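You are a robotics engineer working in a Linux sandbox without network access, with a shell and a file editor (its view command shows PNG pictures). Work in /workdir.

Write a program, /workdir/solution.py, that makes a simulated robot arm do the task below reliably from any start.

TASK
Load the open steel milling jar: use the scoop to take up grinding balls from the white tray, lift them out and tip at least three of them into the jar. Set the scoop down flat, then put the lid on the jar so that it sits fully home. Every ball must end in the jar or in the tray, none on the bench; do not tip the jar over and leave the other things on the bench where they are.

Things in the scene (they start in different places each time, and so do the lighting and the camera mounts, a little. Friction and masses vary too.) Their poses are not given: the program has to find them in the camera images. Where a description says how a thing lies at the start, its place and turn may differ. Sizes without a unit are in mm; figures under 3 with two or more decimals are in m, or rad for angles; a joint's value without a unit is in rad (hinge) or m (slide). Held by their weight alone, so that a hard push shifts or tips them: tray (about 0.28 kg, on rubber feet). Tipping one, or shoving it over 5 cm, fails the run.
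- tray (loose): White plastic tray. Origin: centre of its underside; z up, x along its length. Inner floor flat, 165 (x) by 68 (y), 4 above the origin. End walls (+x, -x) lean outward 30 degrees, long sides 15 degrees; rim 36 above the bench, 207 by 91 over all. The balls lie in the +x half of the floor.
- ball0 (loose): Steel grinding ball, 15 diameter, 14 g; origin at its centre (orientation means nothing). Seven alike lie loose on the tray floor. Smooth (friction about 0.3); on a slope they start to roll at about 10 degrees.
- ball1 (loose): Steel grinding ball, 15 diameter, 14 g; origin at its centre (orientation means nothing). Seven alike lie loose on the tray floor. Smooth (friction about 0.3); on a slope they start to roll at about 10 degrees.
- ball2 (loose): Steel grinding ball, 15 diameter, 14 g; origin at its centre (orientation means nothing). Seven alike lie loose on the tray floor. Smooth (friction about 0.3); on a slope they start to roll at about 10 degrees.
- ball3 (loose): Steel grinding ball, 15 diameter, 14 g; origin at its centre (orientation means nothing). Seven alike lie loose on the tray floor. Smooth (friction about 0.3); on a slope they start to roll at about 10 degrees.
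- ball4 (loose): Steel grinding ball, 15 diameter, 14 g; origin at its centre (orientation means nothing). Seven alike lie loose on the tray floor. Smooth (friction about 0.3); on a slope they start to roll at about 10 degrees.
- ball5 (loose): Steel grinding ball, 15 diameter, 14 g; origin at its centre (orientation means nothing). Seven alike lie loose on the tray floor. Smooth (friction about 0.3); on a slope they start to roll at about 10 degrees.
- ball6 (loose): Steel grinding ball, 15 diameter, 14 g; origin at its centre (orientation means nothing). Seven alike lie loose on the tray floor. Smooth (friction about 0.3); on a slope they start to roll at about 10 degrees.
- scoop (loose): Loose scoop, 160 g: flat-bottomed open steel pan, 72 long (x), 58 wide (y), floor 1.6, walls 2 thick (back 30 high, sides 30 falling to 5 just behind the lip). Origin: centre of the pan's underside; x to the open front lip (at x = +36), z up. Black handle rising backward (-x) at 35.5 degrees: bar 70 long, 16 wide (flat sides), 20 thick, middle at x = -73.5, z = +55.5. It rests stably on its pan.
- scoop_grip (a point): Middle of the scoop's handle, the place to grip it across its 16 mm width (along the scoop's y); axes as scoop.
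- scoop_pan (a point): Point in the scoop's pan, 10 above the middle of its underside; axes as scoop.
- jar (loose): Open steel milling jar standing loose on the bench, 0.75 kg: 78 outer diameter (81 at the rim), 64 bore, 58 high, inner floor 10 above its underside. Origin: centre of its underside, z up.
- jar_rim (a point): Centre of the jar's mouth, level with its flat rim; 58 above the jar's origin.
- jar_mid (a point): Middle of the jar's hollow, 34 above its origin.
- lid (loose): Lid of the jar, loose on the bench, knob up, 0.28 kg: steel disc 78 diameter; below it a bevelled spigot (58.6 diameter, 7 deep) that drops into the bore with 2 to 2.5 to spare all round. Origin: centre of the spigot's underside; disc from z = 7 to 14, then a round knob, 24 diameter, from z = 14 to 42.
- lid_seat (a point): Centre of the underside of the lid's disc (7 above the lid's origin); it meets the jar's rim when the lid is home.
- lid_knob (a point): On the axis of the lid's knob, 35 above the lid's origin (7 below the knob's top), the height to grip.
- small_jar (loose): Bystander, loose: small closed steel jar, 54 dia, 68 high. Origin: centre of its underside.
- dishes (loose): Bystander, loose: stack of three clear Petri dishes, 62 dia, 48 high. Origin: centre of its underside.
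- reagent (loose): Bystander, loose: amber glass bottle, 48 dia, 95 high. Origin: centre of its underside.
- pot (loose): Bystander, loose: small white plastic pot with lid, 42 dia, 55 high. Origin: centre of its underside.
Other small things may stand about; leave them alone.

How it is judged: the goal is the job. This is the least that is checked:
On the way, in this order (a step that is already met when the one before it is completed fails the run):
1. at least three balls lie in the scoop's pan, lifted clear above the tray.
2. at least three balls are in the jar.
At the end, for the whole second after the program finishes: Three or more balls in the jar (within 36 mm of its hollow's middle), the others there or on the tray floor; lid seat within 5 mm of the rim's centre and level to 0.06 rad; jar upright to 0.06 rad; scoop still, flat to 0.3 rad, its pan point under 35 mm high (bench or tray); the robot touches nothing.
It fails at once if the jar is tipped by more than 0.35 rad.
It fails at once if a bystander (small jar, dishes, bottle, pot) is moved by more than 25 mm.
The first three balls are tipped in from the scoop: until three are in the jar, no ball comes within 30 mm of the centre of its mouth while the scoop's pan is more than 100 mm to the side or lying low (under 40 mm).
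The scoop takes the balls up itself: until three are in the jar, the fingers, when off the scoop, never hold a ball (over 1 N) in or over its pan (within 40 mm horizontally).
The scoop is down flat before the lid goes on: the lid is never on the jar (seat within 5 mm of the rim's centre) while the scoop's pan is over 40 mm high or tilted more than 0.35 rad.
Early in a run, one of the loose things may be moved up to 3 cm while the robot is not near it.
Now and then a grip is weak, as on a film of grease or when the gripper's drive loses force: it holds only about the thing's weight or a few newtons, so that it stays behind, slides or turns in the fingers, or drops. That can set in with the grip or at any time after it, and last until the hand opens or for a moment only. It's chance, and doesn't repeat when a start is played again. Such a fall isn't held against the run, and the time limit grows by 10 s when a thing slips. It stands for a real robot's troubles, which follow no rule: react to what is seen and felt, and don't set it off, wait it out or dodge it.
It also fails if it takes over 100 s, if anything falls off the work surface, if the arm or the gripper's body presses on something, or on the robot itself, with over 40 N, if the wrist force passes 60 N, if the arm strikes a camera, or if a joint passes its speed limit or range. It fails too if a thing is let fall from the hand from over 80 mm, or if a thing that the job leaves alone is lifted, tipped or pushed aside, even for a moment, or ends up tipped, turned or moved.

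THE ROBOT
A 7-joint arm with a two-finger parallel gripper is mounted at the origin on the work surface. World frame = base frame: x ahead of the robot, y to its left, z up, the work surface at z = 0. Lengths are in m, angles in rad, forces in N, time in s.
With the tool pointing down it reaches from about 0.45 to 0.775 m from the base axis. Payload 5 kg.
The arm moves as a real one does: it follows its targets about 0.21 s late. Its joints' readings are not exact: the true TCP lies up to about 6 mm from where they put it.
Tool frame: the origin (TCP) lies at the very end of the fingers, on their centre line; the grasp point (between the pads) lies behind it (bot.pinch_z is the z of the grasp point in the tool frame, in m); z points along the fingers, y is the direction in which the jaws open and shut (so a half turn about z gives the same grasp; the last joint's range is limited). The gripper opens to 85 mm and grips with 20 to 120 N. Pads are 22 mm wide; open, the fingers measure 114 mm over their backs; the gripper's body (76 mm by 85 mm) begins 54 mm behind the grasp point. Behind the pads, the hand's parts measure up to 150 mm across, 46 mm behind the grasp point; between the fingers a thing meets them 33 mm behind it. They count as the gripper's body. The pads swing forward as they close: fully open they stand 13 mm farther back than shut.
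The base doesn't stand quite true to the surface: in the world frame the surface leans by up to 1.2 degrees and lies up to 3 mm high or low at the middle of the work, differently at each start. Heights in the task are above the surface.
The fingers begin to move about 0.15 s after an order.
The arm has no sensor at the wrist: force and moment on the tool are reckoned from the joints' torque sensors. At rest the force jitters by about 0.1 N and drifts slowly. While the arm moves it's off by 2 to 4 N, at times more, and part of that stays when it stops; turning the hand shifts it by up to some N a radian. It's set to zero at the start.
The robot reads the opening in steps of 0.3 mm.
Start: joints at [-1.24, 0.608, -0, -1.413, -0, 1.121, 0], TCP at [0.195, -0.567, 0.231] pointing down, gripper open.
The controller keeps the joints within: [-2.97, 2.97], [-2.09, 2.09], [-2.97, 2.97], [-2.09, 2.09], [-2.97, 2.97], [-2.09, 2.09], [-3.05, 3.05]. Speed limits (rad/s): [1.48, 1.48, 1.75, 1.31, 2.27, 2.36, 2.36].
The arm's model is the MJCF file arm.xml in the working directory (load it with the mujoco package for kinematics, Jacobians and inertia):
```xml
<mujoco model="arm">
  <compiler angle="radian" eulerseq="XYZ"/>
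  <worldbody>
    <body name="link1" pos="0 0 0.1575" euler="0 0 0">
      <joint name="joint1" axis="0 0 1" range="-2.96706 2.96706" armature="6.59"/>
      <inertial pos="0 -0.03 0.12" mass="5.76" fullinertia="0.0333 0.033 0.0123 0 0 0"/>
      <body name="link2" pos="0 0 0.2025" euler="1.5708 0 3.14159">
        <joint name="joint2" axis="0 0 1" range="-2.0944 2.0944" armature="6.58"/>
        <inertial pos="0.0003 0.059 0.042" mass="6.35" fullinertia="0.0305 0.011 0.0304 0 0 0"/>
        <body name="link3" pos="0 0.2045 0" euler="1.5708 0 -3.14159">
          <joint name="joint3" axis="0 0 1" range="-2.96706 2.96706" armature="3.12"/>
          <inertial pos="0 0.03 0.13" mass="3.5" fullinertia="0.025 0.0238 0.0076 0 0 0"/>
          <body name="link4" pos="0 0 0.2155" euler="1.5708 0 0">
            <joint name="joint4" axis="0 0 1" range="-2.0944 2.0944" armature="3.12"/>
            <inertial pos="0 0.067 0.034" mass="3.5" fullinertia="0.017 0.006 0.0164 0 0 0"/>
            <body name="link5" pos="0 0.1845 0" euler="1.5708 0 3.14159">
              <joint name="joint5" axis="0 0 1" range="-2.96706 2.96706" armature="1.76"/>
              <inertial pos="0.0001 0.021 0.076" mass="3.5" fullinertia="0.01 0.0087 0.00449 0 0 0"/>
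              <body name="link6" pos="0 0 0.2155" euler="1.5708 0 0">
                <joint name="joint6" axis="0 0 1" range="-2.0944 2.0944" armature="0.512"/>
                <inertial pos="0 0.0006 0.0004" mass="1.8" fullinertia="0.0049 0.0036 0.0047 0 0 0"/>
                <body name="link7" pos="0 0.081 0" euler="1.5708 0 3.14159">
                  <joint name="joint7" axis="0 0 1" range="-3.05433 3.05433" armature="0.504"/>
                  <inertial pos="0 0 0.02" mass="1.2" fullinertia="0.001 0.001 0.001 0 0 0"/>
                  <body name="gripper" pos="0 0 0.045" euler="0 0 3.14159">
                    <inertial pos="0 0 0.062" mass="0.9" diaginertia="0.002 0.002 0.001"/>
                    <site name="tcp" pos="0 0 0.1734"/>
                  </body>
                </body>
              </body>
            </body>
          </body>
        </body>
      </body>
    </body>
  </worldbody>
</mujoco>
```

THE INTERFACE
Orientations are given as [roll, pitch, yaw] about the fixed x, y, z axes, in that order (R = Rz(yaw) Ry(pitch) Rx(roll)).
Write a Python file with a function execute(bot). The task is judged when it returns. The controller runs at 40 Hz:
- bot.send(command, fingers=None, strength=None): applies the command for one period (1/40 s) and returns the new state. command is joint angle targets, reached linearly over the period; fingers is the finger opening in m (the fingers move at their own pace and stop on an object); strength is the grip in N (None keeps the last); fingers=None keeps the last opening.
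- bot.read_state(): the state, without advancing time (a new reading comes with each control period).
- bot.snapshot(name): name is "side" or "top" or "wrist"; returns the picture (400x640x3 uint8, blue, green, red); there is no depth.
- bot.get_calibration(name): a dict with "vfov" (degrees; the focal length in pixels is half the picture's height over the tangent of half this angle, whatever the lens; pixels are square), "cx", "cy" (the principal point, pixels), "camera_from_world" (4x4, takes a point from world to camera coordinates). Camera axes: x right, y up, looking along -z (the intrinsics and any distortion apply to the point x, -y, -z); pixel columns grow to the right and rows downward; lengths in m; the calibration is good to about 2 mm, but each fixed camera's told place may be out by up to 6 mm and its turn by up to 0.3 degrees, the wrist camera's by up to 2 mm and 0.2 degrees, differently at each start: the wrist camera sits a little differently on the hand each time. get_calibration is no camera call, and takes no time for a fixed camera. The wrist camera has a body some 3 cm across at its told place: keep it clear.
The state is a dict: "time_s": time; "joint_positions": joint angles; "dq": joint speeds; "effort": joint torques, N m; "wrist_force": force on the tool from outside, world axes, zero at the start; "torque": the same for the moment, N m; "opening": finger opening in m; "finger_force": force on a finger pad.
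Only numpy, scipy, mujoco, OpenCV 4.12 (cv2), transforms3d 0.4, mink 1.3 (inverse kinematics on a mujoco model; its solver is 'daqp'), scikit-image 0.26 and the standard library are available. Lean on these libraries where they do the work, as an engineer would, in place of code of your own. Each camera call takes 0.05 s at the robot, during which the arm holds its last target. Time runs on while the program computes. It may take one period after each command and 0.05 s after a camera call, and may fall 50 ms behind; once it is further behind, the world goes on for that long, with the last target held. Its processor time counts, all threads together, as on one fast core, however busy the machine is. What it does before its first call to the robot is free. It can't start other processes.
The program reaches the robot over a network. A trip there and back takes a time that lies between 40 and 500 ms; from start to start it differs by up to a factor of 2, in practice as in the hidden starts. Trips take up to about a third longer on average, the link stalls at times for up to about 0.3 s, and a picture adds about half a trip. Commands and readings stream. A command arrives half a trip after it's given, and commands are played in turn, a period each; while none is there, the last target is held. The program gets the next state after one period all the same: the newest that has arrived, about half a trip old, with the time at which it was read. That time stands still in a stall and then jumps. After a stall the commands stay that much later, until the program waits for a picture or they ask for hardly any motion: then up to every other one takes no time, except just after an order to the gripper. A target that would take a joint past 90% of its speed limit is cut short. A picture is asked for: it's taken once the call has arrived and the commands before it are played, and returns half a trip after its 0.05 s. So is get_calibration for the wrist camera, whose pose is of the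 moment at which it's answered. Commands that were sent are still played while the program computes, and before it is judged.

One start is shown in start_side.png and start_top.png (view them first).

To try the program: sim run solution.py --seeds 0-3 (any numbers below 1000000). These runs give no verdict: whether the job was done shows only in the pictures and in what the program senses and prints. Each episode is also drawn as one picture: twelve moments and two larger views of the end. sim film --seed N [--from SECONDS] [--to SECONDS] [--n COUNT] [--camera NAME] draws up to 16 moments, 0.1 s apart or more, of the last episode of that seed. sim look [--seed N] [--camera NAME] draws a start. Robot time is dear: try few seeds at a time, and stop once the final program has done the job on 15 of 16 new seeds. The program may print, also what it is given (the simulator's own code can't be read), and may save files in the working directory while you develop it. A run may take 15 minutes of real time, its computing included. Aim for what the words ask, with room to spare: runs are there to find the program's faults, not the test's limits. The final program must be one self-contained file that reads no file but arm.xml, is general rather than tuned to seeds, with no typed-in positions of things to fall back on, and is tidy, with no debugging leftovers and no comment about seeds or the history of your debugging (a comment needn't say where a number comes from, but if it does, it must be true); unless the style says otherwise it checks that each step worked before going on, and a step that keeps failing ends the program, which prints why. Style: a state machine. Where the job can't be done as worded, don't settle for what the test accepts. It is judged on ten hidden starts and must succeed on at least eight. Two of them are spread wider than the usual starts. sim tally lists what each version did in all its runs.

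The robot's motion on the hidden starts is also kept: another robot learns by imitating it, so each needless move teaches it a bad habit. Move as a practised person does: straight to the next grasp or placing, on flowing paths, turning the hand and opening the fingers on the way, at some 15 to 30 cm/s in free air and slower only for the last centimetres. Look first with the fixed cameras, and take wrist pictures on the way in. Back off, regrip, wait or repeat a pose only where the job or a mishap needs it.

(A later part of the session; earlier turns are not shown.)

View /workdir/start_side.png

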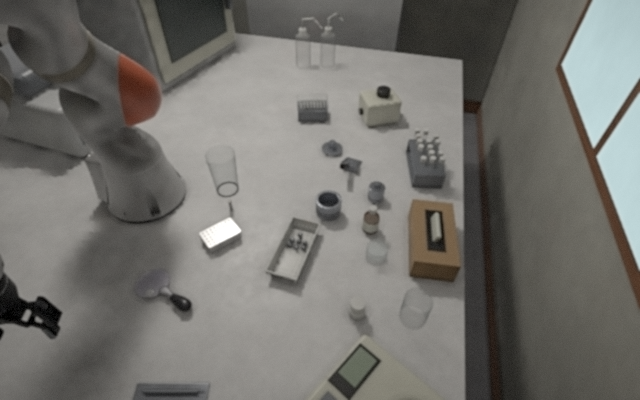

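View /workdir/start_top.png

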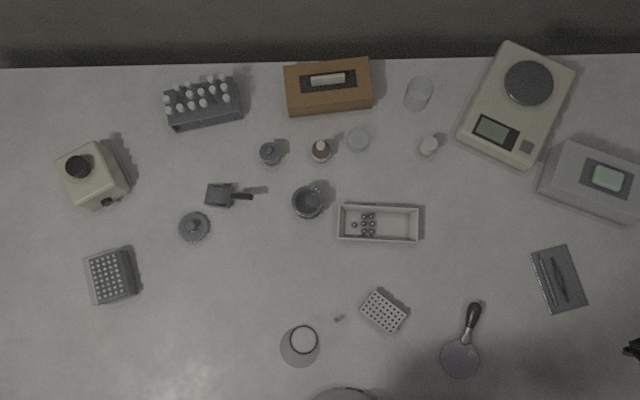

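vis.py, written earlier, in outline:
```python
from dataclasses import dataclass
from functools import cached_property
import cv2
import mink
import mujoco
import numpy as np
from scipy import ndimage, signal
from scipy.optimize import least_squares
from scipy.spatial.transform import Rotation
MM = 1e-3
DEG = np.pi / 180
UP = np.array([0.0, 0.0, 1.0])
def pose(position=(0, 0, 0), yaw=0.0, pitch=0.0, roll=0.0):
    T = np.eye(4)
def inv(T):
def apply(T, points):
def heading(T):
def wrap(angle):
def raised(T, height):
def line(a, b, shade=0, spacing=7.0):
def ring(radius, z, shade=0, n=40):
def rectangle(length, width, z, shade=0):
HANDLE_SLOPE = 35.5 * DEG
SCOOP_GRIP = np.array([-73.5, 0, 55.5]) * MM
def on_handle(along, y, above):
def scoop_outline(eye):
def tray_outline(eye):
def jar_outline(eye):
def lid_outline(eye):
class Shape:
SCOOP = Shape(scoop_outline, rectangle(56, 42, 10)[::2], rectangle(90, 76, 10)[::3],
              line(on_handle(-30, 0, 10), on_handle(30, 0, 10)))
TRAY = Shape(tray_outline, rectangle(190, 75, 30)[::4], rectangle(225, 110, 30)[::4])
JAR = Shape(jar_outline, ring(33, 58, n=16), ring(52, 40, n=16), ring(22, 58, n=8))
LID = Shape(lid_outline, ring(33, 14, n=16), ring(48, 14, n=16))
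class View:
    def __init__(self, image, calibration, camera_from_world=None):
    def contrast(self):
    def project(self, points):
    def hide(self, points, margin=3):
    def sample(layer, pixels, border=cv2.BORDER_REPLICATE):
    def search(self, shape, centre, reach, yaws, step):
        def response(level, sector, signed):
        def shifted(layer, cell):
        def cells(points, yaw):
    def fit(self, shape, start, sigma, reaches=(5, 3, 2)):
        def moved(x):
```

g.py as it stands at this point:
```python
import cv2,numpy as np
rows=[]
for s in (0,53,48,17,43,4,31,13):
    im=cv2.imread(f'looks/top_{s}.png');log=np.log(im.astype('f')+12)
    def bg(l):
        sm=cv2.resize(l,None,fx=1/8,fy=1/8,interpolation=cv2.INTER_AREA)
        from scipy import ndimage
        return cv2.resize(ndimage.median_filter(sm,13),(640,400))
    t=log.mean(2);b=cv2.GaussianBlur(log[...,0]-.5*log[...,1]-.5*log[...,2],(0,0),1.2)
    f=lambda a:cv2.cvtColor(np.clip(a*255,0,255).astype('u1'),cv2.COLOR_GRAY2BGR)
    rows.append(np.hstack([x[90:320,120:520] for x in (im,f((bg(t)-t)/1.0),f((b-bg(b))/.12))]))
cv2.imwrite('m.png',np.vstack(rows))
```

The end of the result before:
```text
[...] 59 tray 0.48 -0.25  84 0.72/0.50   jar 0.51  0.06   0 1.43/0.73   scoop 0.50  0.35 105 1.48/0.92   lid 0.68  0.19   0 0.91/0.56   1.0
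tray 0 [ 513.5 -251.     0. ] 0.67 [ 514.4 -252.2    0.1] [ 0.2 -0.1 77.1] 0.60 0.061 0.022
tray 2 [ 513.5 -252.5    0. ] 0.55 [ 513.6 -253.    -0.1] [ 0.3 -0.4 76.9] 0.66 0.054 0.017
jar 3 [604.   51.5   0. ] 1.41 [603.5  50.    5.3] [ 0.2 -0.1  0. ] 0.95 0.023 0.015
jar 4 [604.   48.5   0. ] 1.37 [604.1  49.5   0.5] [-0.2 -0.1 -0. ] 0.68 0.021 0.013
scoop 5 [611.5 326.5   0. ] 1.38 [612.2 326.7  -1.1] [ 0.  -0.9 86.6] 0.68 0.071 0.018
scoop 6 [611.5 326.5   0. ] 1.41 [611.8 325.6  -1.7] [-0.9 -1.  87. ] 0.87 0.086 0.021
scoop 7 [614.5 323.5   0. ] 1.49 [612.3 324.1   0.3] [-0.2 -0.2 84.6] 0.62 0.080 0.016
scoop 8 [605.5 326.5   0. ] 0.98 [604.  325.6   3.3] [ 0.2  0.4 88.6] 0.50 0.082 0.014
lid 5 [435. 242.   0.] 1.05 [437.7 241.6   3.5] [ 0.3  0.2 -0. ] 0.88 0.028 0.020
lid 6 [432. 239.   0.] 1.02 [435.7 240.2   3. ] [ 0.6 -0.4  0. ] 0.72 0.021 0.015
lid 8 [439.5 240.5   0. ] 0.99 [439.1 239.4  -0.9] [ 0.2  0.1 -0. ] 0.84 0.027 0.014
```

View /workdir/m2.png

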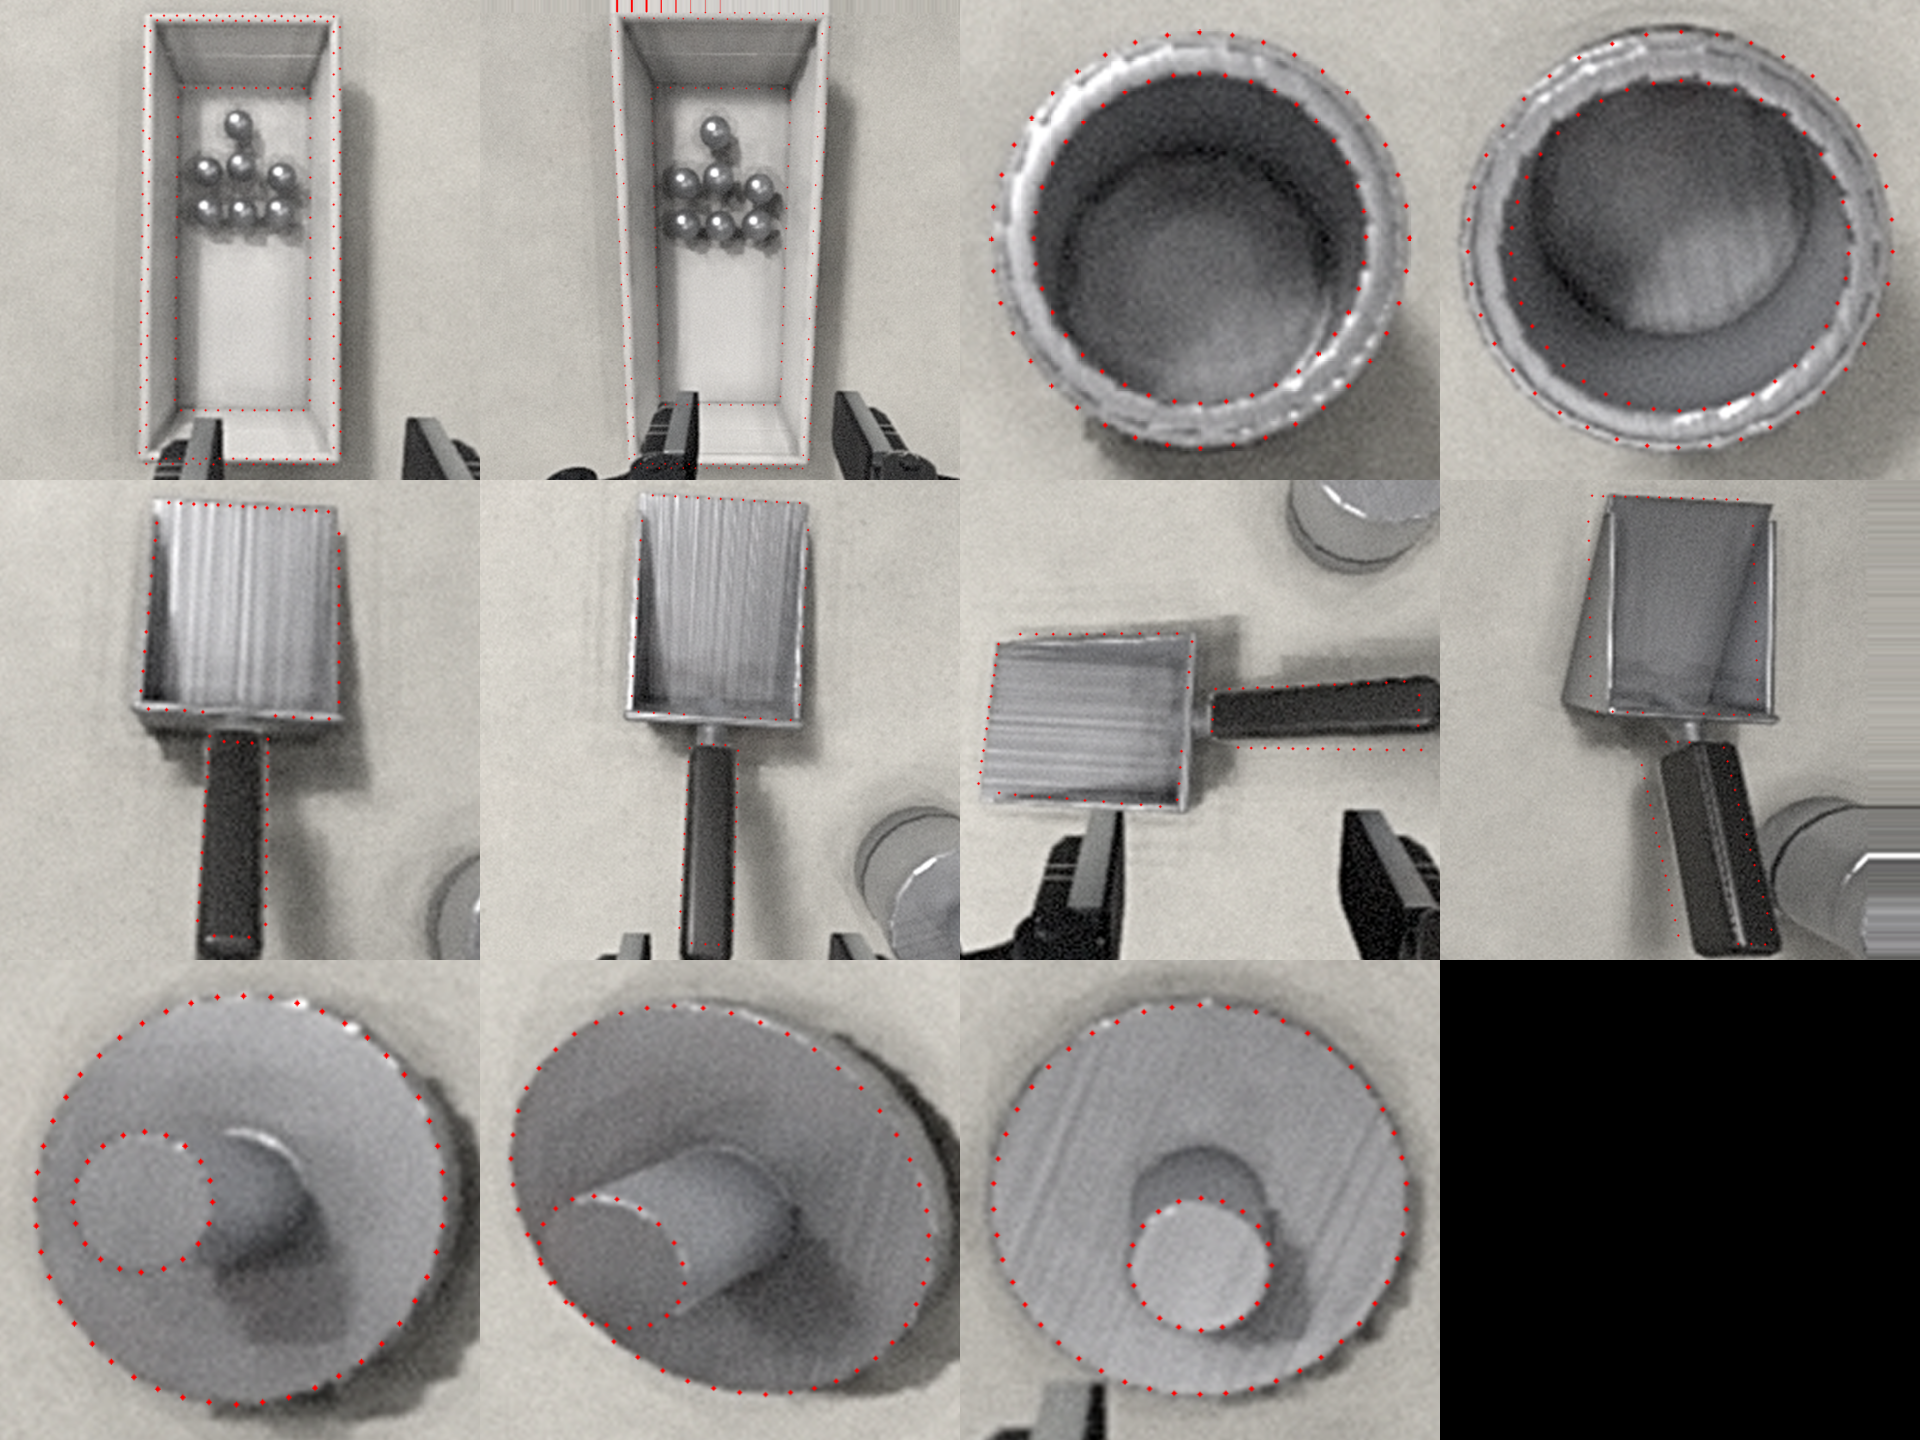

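```bash
cd /workdir; cat > rect.py <<'E'
from vis import *
def rect(v,T,xr,yr,z,k=6,gain=1.5):
    X,Y=np.meshgrid(np.arange(xr[0],xr[1],1/k),np.arange(yr[1],yr[0],-1/k))
    Z=z(X) if callable(z) else X*0+z
    px=v.project(apply(T,np.stack([X,Y,Z],-1)*MM)).astype('f')
    im=cv2.convertScaleAbs(cv2.remap(v.image,px,None,cv2.INTER_CUBIC),alpha=gain)
    return im,lambda x,y:(int(round((x-xr[0])*k)),int(round((yr[1]-y)*k)))
def box(im,f,l,w,c=(0,0,255),x0=0):
    for x in np.arange(-l/2,l/2,4):
        for y in(-w/2,w/2): cv2.circle(im,f(x+x0,y),1,c,-1)
    for y in np.arange(-w/2,w/2,4):
        for x in(-l/2,l/2): cv2.circle(im,f(x+x0,y),1,c,-1)
E
cat > g.py <<'E'
import pickle
from rect import *
d=pickle.load(open('data/p1.pkl','rb'))
V=[View(p['im'],p['cal']) for p in d['pics']]
T=pose((.514,-.2526,0),77*DEG);rows=[]
for i in(0,2):
    a,f=rect(V[i],T,(-115,115),(-55,55),36,4);box(a,f,207,91);box(a,f,202,85)
    b,f=rect(V[i],T,(-115,115),(-55,55),4,4);box(b,f,165,68);rows.append(np.hstack([a,b]))
T=pose((.612,.326,0),86.8*DEG)
for i in(5,6,7):
    r=[]
    a,f=rect(V[i],T,(-46,46),(-37,37),1.6,5);box(a,f,72,58);r.append(a)
    a,f=rect(V[i],T,(-46,46),(-37,37),30,5);box(a,f,72,58);r.append(a)
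    a,f=rect(V[i],T,(-46,46),(-37,37),lambda x:30-(x+34)*25/64,5);box(a,f,72,58);r.append(a)
    a,f=rect(V[i],T,(-115,-23),(-37,37),lambda x:55.5+(-73.5-x)*np.tan(HANDLE_SLOPE)+10/np.cos(HANDLE_SLOPE),5);box(a,f,57,16,x0=-67.7);r.append(a)
    rows.append(np.hstack(r))
cv2.imwrite('m.png',np.vstack(rows))
E
python g.py
```

View /workdir/m.png

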